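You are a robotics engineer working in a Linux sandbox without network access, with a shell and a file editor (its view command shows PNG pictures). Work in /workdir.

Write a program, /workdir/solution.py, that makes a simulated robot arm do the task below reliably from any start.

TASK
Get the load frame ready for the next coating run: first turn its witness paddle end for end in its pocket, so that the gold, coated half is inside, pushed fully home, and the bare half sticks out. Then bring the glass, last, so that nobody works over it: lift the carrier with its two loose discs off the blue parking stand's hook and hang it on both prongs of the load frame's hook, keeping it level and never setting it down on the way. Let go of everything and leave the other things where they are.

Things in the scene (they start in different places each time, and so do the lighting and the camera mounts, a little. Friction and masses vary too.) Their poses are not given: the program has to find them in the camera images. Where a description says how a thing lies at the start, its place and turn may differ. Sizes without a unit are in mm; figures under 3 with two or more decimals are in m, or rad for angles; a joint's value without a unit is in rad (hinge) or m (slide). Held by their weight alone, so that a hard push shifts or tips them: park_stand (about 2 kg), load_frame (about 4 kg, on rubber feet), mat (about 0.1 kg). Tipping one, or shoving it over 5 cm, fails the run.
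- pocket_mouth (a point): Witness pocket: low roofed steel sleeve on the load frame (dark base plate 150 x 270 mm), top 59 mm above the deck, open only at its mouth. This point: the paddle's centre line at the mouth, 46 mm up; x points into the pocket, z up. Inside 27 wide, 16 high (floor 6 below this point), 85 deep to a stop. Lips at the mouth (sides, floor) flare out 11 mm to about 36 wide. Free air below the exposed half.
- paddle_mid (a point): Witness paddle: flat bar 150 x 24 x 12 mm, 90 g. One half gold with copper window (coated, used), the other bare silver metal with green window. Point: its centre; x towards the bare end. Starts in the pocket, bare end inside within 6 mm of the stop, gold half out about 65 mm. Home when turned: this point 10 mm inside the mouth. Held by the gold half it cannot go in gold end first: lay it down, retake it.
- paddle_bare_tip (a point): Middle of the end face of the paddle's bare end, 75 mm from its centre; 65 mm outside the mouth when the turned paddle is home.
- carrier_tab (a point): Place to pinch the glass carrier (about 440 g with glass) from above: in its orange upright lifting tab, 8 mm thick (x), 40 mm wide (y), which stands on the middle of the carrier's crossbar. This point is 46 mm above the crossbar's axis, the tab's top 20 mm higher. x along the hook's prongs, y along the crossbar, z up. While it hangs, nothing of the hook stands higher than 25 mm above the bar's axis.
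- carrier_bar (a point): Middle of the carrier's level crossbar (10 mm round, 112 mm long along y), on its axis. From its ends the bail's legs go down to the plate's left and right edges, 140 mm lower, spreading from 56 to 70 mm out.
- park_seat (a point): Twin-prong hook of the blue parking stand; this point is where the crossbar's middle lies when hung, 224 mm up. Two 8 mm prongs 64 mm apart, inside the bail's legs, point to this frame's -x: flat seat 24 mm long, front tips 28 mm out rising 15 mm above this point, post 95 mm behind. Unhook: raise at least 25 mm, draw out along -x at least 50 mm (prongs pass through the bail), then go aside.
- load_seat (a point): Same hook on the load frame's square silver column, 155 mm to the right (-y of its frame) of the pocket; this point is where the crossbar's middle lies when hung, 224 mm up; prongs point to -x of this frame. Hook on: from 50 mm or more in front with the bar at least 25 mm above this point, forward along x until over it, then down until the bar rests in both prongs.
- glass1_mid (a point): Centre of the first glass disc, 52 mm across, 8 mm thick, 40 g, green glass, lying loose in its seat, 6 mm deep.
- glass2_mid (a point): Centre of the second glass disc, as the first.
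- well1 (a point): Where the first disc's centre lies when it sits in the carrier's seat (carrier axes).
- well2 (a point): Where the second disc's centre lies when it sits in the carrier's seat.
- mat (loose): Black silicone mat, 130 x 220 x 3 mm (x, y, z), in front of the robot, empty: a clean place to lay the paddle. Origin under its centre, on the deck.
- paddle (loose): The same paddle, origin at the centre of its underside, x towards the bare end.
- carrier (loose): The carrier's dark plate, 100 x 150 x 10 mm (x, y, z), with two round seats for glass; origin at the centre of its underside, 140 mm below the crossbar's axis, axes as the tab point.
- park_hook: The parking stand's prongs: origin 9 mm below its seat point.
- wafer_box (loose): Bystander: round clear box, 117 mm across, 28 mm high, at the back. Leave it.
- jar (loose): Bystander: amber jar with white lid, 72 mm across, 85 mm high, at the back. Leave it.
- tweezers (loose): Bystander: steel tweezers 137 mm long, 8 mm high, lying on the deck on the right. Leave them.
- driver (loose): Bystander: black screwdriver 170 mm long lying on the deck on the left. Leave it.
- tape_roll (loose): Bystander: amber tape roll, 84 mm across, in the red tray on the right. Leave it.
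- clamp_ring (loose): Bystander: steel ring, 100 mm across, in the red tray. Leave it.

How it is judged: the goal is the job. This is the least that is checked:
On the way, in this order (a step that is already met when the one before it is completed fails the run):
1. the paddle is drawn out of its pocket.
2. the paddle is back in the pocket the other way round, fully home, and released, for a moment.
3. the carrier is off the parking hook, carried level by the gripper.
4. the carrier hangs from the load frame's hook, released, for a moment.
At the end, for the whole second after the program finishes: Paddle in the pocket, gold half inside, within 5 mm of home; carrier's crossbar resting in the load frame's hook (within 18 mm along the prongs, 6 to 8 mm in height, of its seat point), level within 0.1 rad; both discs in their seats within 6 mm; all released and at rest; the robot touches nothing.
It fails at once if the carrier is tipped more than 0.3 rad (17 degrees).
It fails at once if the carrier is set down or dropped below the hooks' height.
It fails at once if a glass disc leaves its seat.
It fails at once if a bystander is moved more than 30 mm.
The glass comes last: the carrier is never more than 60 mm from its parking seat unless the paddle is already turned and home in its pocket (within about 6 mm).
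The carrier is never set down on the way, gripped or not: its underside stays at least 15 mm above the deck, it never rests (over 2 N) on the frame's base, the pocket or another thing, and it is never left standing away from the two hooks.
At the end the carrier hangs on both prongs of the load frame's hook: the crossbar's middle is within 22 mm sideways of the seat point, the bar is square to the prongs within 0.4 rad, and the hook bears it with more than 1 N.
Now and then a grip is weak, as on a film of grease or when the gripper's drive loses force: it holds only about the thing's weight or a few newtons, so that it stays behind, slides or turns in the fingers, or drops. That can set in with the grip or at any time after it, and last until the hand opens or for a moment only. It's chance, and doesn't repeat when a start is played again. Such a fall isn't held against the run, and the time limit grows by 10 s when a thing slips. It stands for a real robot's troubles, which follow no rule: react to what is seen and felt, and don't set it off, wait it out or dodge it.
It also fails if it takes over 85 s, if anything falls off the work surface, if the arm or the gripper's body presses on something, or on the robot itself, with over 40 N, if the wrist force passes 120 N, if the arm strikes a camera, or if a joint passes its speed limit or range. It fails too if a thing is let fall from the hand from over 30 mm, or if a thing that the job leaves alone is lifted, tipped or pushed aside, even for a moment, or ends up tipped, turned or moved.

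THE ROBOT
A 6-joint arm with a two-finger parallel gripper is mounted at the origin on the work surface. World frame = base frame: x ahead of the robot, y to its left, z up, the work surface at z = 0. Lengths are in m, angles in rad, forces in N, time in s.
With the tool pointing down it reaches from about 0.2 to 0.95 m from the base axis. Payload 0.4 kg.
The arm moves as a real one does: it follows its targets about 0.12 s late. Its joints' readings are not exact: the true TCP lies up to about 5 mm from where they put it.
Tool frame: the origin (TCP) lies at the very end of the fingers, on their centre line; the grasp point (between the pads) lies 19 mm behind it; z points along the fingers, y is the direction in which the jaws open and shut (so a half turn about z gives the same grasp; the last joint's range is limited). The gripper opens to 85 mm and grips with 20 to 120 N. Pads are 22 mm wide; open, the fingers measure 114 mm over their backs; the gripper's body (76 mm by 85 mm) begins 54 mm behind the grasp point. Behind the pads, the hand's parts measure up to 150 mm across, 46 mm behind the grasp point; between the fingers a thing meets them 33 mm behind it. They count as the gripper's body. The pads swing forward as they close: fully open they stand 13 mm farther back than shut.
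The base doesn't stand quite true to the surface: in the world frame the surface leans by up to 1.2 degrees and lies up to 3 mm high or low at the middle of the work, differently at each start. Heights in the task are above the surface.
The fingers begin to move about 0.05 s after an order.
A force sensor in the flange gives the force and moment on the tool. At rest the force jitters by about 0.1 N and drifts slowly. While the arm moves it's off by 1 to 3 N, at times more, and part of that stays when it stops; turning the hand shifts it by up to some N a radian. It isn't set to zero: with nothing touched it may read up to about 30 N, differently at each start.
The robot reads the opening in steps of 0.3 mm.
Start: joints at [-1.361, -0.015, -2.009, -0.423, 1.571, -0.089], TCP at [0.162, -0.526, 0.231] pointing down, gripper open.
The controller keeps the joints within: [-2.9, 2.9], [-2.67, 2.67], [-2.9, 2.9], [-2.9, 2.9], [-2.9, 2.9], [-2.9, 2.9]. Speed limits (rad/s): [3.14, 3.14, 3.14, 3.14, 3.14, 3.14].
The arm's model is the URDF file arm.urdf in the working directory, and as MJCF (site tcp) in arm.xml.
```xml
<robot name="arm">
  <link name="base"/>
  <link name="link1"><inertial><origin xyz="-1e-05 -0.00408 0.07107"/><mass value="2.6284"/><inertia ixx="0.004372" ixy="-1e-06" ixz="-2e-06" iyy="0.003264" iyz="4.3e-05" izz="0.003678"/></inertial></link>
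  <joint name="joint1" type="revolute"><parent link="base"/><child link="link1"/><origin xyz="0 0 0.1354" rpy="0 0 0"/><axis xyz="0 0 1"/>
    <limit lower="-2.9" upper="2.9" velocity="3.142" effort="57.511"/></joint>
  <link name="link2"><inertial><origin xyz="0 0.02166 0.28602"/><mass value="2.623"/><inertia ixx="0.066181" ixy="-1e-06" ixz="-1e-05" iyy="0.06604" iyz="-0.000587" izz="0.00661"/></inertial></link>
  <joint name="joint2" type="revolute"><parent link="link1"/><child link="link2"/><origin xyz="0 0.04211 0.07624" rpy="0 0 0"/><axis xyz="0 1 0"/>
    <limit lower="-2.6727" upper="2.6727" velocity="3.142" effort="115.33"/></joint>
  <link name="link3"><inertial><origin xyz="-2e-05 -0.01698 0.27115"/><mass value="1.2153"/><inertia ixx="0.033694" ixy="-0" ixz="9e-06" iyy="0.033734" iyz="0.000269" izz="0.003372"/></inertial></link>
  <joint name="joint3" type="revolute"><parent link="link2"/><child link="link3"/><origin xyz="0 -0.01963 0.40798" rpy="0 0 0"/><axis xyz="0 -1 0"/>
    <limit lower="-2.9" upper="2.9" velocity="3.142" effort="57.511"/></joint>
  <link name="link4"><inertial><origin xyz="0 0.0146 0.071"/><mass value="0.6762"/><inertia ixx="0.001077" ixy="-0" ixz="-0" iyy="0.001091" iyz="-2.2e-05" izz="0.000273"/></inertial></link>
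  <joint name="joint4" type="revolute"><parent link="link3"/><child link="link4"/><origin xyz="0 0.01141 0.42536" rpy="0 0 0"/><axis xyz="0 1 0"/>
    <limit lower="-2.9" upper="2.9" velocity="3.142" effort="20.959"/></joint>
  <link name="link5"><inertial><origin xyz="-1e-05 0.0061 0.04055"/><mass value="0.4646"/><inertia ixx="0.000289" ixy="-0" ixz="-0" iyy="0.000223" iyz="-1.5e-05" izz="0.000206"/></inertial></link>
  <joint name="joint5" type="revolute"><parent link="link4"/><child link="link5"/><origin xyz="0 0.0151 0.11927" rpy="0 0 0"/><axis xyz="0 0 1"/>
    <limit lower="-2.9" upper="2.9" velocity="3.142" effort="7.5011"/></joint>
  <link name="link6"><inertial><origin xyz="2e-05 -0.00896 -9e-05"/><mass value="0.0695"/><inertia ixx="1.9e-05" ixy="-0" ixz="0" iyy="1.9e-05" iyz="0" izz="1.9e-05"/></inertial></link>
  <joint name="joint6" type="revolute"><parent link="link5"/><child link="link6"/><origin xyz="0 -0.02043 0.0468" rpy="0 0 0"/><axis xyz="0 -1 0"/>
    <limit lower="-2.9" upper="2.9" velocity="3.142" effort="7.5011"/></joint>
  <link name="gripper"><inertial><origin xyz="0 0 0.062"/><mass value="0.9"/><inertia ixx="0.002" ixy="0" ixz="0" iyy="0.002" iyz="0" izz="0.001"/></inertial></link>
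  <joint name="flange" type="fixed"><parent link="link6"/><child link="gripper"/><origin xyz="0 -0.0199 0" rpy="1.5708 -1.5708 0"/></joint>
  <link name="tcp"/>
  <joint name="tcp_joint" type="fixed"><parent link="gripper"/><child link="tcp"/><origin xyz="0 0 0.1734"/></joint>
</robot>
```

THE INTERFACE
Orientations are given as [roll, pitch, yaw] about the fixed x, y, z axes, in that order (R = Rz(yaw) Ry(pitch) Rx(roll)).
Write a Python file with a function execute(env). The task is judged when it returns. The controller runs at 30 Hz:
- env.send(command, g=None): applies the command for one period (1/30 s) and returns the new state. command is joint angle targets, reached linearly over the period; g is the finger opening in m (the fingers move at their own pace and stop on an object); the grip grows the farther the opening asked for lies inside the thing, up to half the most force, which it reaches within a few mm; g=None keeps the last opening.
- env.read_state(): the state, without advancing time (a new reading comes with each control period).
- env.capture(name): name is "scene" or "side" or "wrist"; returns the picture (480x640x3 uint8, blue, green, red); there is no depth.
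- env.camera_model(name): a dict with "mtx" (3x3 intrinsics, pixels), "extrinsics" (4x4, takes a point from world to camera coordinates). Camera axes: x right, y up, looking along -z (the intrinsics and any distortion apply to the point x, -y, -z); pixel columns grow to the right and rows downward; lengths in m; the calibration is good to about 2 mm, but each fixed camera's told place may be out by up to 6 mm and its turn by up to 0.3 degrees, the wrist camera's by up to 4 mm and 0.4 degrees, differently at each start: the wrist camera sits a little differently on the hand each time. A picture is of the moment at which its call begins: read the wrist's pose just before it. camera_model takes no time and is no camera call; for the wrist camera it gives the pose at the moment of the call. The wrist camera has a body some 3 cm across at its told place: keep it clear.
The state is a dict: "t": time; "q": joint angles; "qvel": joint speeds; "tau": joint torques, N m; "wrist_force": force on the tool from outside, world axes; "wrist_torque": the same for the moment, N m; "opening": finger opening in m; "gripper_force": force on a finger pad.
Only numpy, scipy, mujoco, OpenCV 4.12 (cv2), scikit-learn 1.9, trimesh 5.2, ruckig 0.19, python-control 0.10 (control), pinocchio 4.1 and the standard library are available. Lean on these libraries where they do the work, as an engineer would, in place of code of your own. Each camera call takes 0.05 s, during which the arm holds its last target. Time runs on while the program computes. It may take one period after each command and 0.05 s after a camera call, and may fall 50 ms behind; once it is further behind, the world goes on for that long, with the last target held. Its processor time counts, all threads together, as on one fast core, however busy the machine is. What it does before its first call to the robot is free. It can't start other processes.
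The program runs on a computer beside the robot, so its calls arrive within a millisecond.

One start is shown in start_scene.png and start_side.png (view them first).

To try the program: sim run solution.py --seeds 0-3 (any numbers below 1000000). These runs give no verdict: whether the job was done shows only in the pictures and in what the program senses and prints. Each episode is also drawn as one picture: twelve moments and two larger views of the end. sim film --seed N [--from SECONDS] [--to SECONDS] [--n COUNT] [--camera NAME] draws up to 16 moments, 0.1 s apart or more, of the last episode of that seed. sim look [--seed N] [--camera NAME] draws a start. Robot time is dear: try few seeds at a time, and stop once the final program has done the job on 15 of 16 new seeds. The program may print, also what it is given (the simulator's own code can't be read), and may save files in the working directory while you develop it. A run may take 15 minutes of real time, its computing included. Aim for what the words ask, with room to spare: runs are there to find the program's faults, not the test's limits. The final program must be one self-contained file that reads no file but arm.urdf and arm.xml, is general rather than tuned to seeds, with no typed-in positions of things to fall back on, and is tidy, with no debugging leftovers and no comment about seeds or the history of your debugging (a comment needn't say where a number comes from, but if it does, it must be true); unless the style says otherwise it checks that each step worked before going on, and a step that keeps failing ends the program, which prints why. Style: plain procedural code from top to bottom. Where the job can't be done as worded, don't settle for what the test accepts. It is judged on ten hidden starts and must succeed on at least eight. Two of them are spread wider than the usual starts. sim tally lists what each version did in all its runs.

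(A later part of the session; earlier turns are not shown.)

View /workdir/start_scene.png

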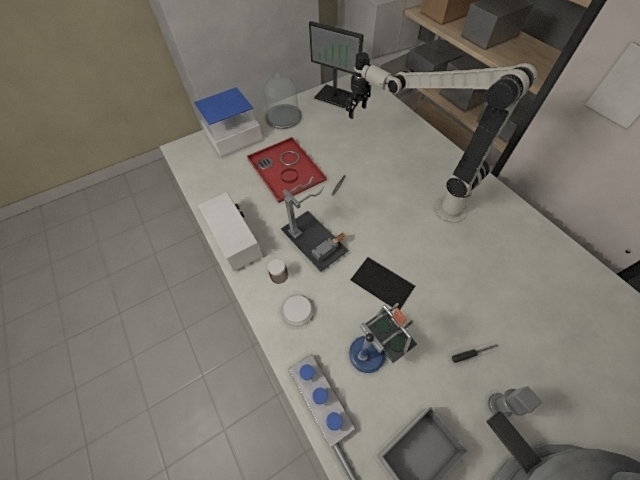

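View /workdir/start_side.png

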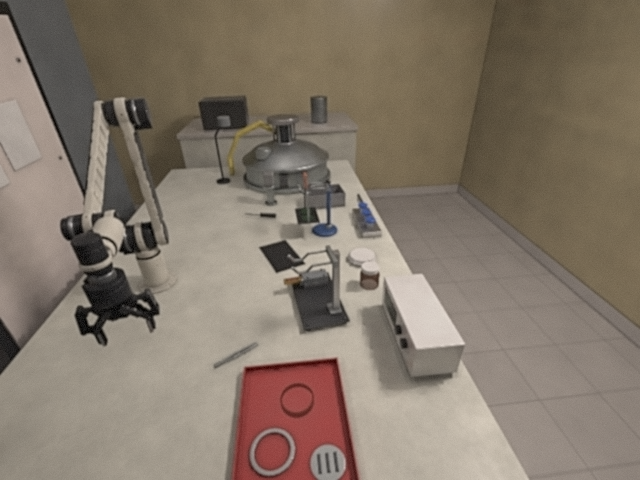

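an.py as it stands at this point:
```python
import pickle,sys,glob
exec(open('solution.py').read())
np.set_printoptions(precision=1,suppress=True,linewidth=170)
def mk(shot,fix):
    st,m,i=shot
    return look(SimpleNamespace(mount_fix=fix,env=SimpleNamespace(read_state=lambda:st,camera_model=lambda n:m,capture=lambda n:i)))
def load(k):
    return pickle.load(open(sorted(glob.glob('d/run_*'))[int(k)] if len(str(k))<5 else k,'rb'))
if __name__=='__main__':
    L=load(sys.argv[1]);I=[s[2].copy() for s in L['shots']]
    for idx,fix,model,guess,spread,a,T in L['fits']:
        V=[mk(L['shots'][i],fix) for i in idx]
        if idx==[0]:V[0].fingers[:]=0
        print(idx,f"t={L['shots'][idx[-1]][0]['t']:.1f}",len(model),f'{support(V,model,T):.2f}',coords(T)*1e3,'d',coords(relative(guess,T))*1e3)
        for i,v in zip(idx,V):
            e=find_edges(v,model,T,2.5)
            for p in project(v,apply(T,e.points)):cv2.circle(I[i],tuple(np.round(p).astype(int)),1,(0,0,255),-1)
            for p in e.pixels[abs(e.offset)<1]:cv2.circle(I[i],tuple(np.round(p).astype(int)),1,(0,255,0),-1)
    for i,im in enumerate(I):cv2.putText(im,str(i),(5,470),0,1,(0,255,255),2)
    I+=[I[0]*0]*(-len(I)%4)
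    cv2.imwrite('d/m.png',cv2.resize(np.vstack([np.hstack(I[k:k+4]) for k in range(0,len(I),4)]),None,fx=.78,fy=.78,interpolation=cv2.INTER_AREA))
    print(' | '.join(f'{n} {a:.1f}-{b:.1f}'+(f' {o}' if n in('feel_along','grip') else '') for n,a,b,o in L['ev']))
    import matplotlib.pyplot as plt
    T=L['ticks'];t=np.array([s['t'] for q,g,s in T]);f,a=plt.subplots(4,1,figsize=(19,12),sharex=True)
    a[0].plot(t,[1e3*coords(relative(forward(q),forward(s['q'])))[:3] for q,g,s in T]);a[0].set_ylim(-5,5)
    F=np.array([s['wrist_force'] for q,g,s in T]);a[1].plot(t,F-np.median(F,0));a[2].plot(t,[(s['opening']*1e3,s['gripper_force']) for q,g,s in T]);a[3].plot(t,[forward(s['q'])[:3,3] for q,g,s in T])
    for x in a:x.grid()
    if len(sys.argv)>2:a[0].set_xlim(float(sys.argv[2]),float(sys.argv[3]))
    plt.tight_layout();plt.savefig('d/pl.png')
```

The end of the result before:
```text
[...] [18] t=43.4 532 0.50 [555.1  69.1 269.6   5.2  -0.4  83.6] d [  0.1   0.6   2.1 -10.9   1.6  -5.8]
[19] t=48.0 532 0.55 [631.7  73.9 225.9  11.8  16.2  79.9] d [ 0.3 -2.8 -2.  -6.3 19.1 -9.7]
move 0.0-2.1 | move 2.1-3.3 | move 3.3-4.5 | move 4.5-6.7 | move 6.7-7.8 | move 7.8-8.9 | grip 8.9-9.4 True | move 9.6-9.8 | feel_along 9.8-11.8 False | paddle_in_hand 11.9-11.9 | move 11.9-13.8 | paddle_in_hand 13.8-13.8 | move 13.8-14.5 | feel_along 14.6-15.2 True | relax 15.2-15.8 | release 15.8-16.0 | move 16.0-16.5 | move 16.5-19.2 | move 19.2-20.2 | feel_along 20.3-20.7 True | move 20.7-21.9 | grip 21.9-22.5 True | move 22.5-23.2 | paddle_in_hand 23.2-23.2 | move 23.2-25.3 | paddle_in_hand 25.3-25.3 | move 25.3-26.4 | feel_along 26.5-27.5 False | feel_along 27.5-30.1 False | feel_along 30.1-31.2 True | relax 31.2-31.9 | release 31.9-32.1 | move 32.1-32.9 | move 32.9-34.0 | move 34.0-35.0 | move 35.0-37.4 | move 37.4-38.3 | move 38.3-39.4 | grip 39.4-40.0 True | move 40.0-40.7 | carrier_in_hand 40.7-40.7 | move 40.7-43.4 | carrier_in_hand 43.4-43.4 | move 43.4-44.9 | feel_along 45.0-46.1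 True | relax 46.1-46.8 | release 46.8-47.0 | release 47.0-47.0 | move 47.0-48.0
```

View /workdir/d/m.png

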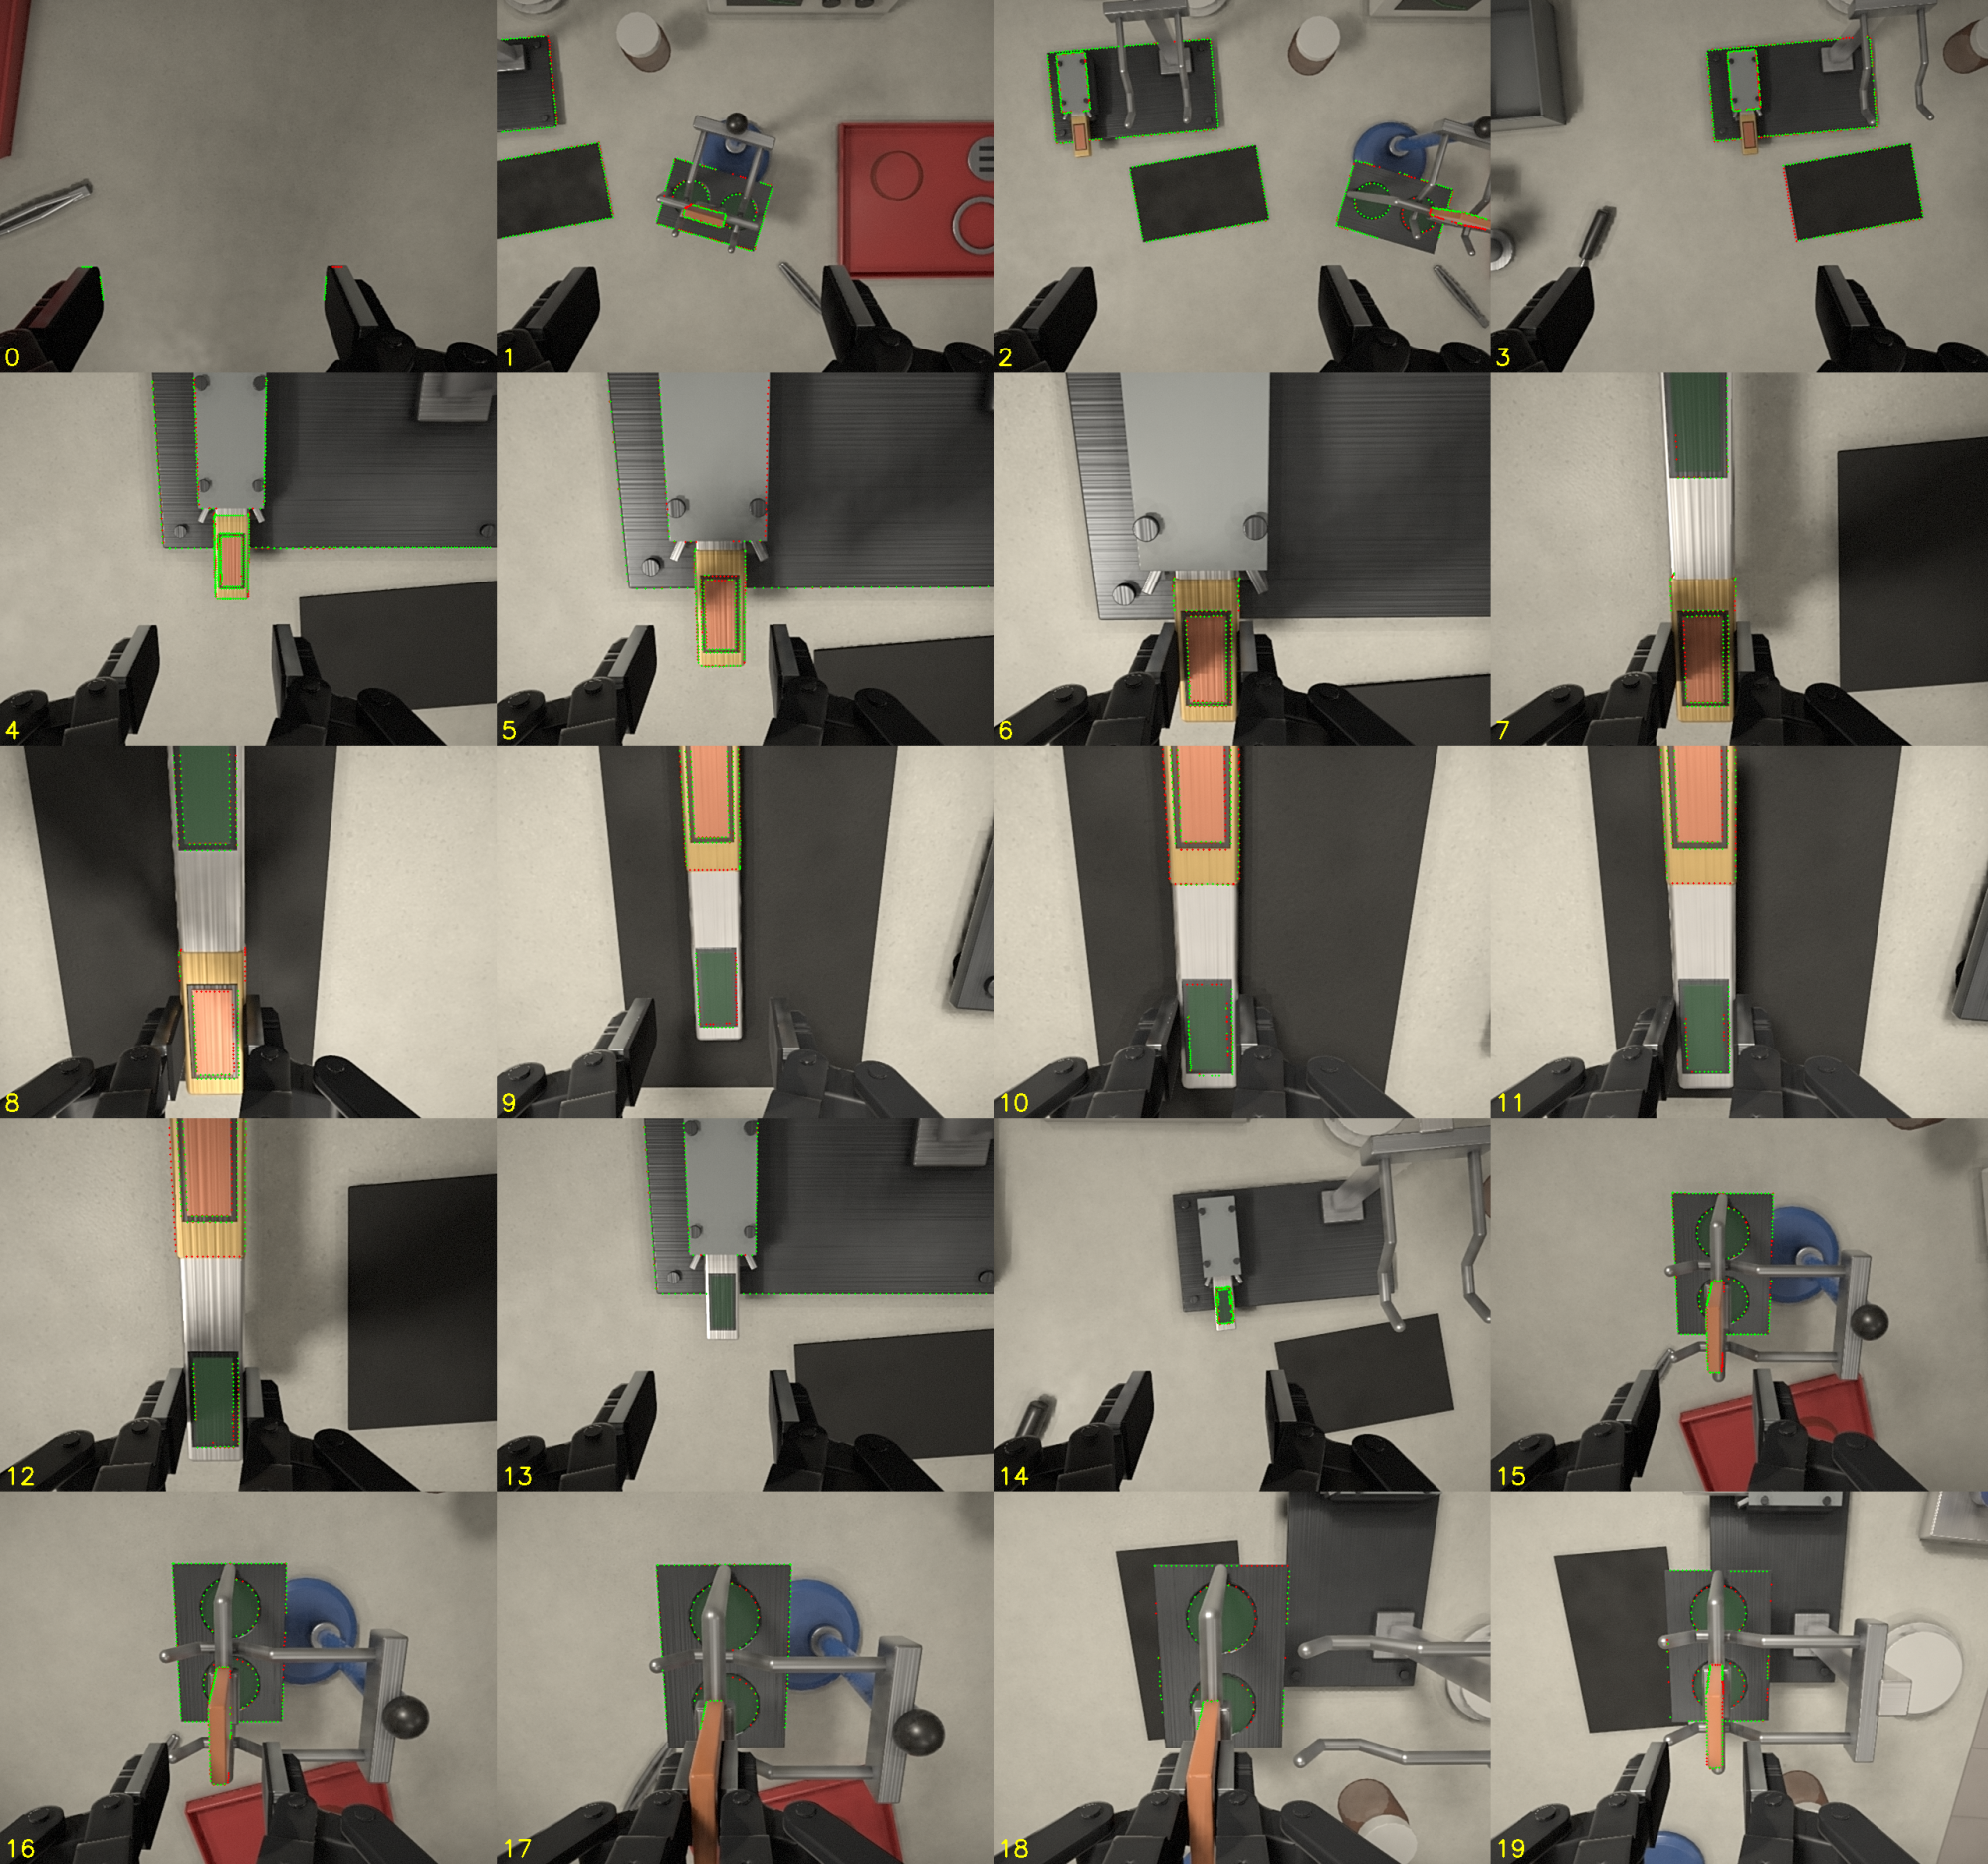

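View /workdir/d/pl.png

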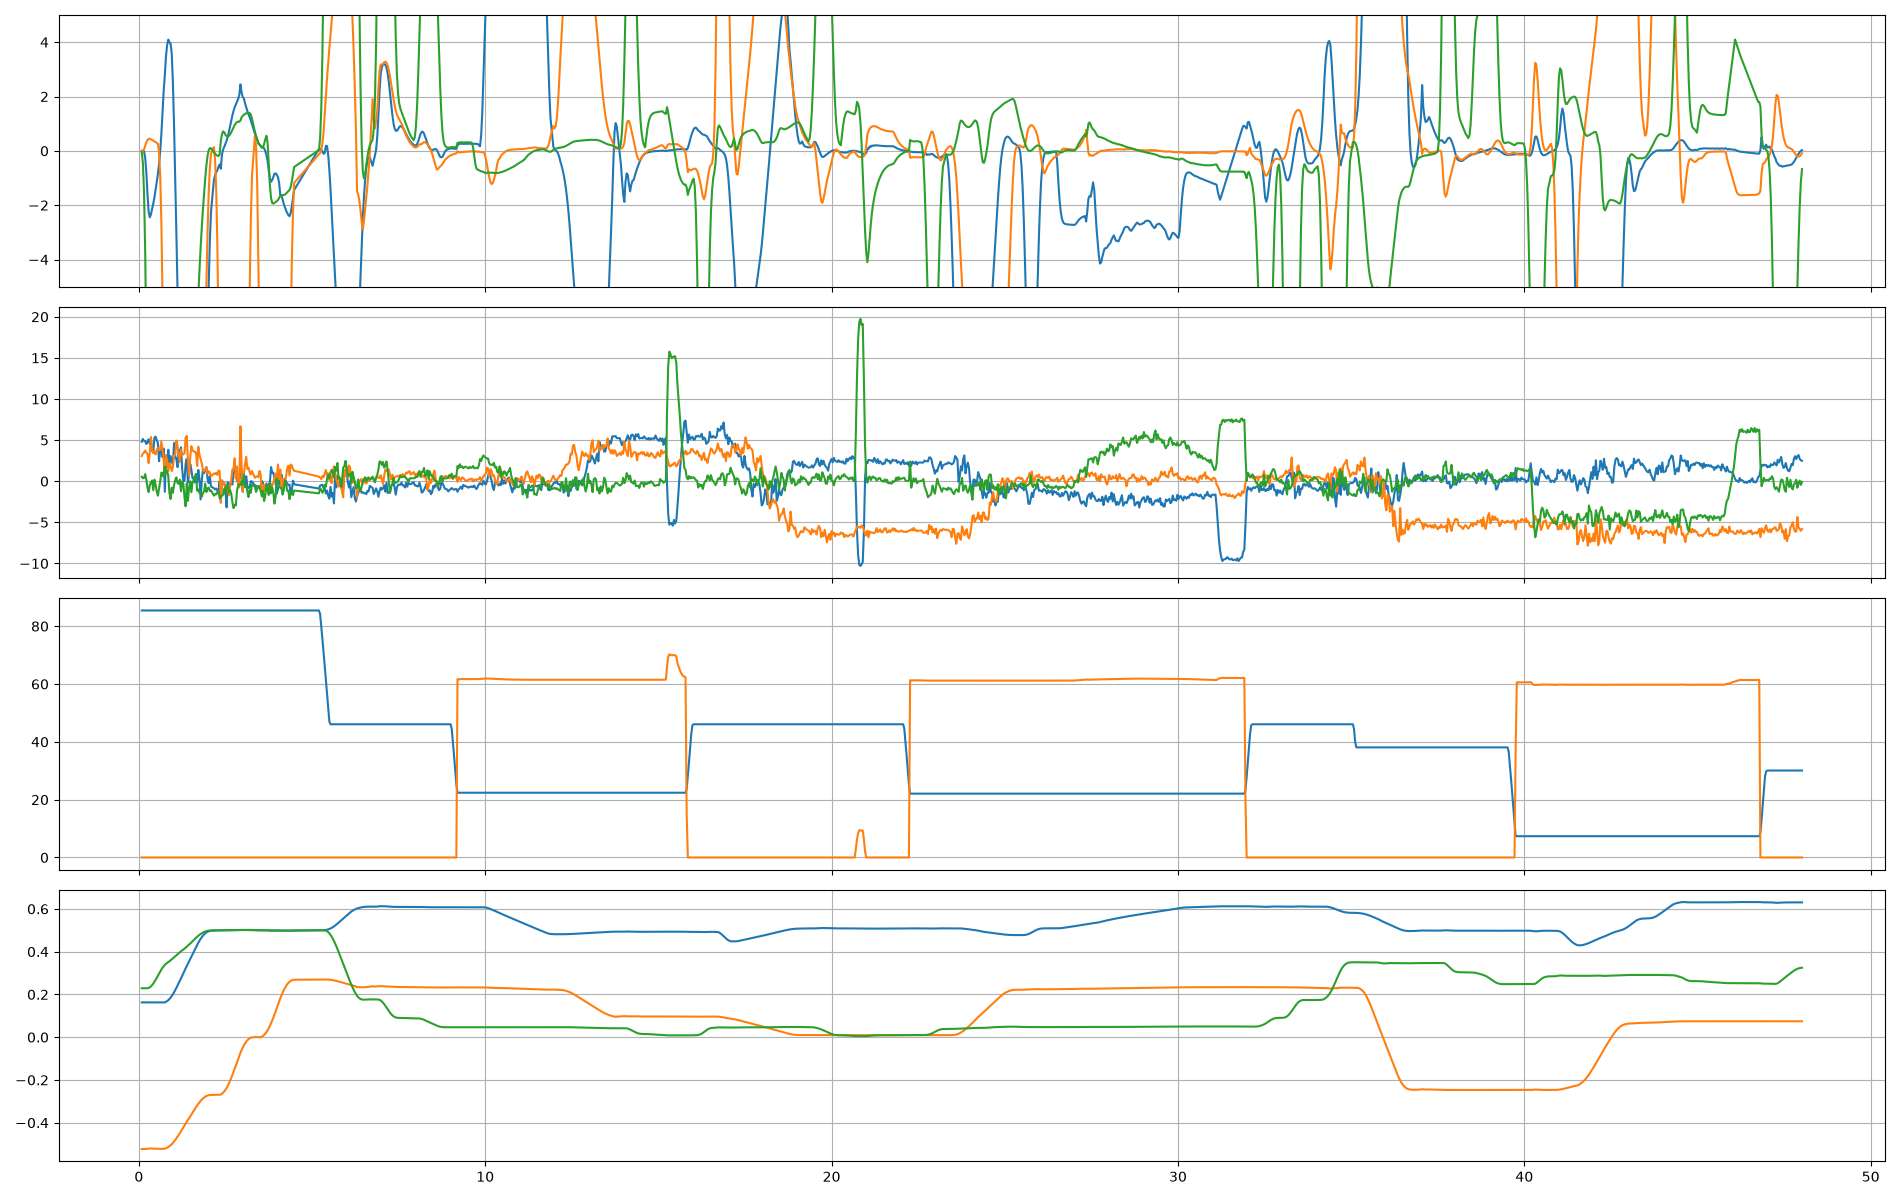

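```bash
cd /workdir; cat > t1.py <<'E'
exec(open('an.py').read().split('if __name__')[0])
L=load(0);fix=L['fits'][1][1];V=[mk(s,fix) for s in L['shots']];F=L['fits'][4][-1]
sp=[0.01, 0.01, 0.01, 0.015, 0.015, 0.05]
for idx in([4],[5],[6],[4,5],[4,6],[13],[14],[3,4],[3,4,5]):
  for R in((12,6,3,2),(4,3,2)):
    v=[V[i] for i in idx];T=fit(v,FRAME,F,sp,R);print(idx,R,coords(T)*1e3,round(support(v,FRAME,T),2))
for i in(4,5,6):
    for nm,m in(('plate',FRAME[FRAME[:,15]==DARK]),('roof',FRAME[FRAME[:,15]==LIGHT])):
        e=find_edges(V[i],m,F,5)
        for d in([1,0],[-1,0],[0,1],[0,-1]):
            k=e.normal@d>.8
            if k.any():print(i,nm,d,k.sum(),np.percentile(e.offset[k],[10,50,90]))
cv2.imwrite('d/z.png',cv2.resize(np.vstack([np.hstack([V[i].picture[:430,170:420] for i in(5,10,12,13)]),np.hstack([V[i].picture[50:480,170:420] for i in(16,17,18,19)])]),None,fx=2,fy=2))
E
python t1.py
```

View /workdir/d/z.png

View /workdir/pics/film_3_0.png

```text
[4] (12, 6, 3, 2) [646.6 237.6   6.9  17.3  -5.9  89.4] 0.9
[4] (4, 3, 2) [646.6 237.6   6.9  17.3  -5.9  89.4] 0.9
[5] (12, 6, 3, 2) [646.7 237.    6.5  18.   -2.5  89.4] 0.86
[5] (4, 3, 2) [646.7 237.    6.5  18.   -2.5  89.4] 0.86
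[6] (12, 6, 3, 2) [646.8 236.7   6.5  18.5  -1.8  89.1] 0.84
[6] (4, 3, 2) [646.8 236.7   6.5  18.6  -1.9  89.2] 0.84
[4, 5] (12, 6, 3, 2) [645.8 237.7   4.5  21.6  -0.8  88.6] 0.79
[4, 5] (4, 3, 2) [645.8 237.7   4.5  21.6  -0.9  88.6] 0.79
[4, 6] (12, 6, 3, 2) [645.6 237.8   3.9  22.    0.1  88.3] 0.75
[4, 6] (4, 3, 2) [645.6 237.8   3.9  22.2   0.1  88.3] 0.75
[13] (12, 6, 3, 2) [646.5 237.6   7.   17.2  -3.7  89.4] 0.89
[13] (4, 3, 2) [646.5 237.6   7.   17.3  -3.8  89.4] 0.89
[14] (12, 6, 3, 2) [645.8 238.8   6.4  16.9   2.9  90.9] 0.81
[14] (4, 3, 2) [645.8 238.8   6.4  17.1   2.9  91. ] 0.81
[3, 4] (12, 6, 3, 2) [645.9 238.    5.2  21.5  -1.   89.5] 0.63
[3, 4] (4, 3, 2) [645.9 238.    5.2  21.5  -1.1  89.5] 0.63
[3, 4, 5] (12, 6, 3, 2) [645.9 237.6   4.8  19.5   0.5  89.6] 0.63
[3, 4, 5] (4, 3, 2) [645.9 237.6   4.8  19.4   0.5  89.6] 0.63
4 plate [1, 0] 25 [-0.4 -0.   0.3]
4 plate [0, -1] 49 [-0.1  0.   0.1]
4 roof [1, 0] 32 [-0.2  0.   0.1]
4 roof [-1, 0] 32 [-0.1 -0.   0.1]
4 roof [0, -1] 6 [-1.8 -0.4 -0.2]
5 plate [1, 0] 23 [1.2 1.8 2.4]
5 plate [0, -1] 37 [0.3 0.6 0.7]
5 roof [1, 0] 27 [2.3 2.4 2.5]
5 roof [-1, 0] 27 [-2.2 -2.  -1.7]
5 roof [0, -1] 9 [-2.1  0.7  1.5]
6 plate [1, 0] 20 [2.6 3.2 4. ]
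6 plate [0, -1] 13 [0.9 1.1 4.2]
6 roof [1, 0] 15 [4.7 4.8 4.9]
6 roof [-1, 0] 24 [-4.4 -4.1 -3.7]
6 roof [0, -1] 10 [0.8 1.3 3.3]
```

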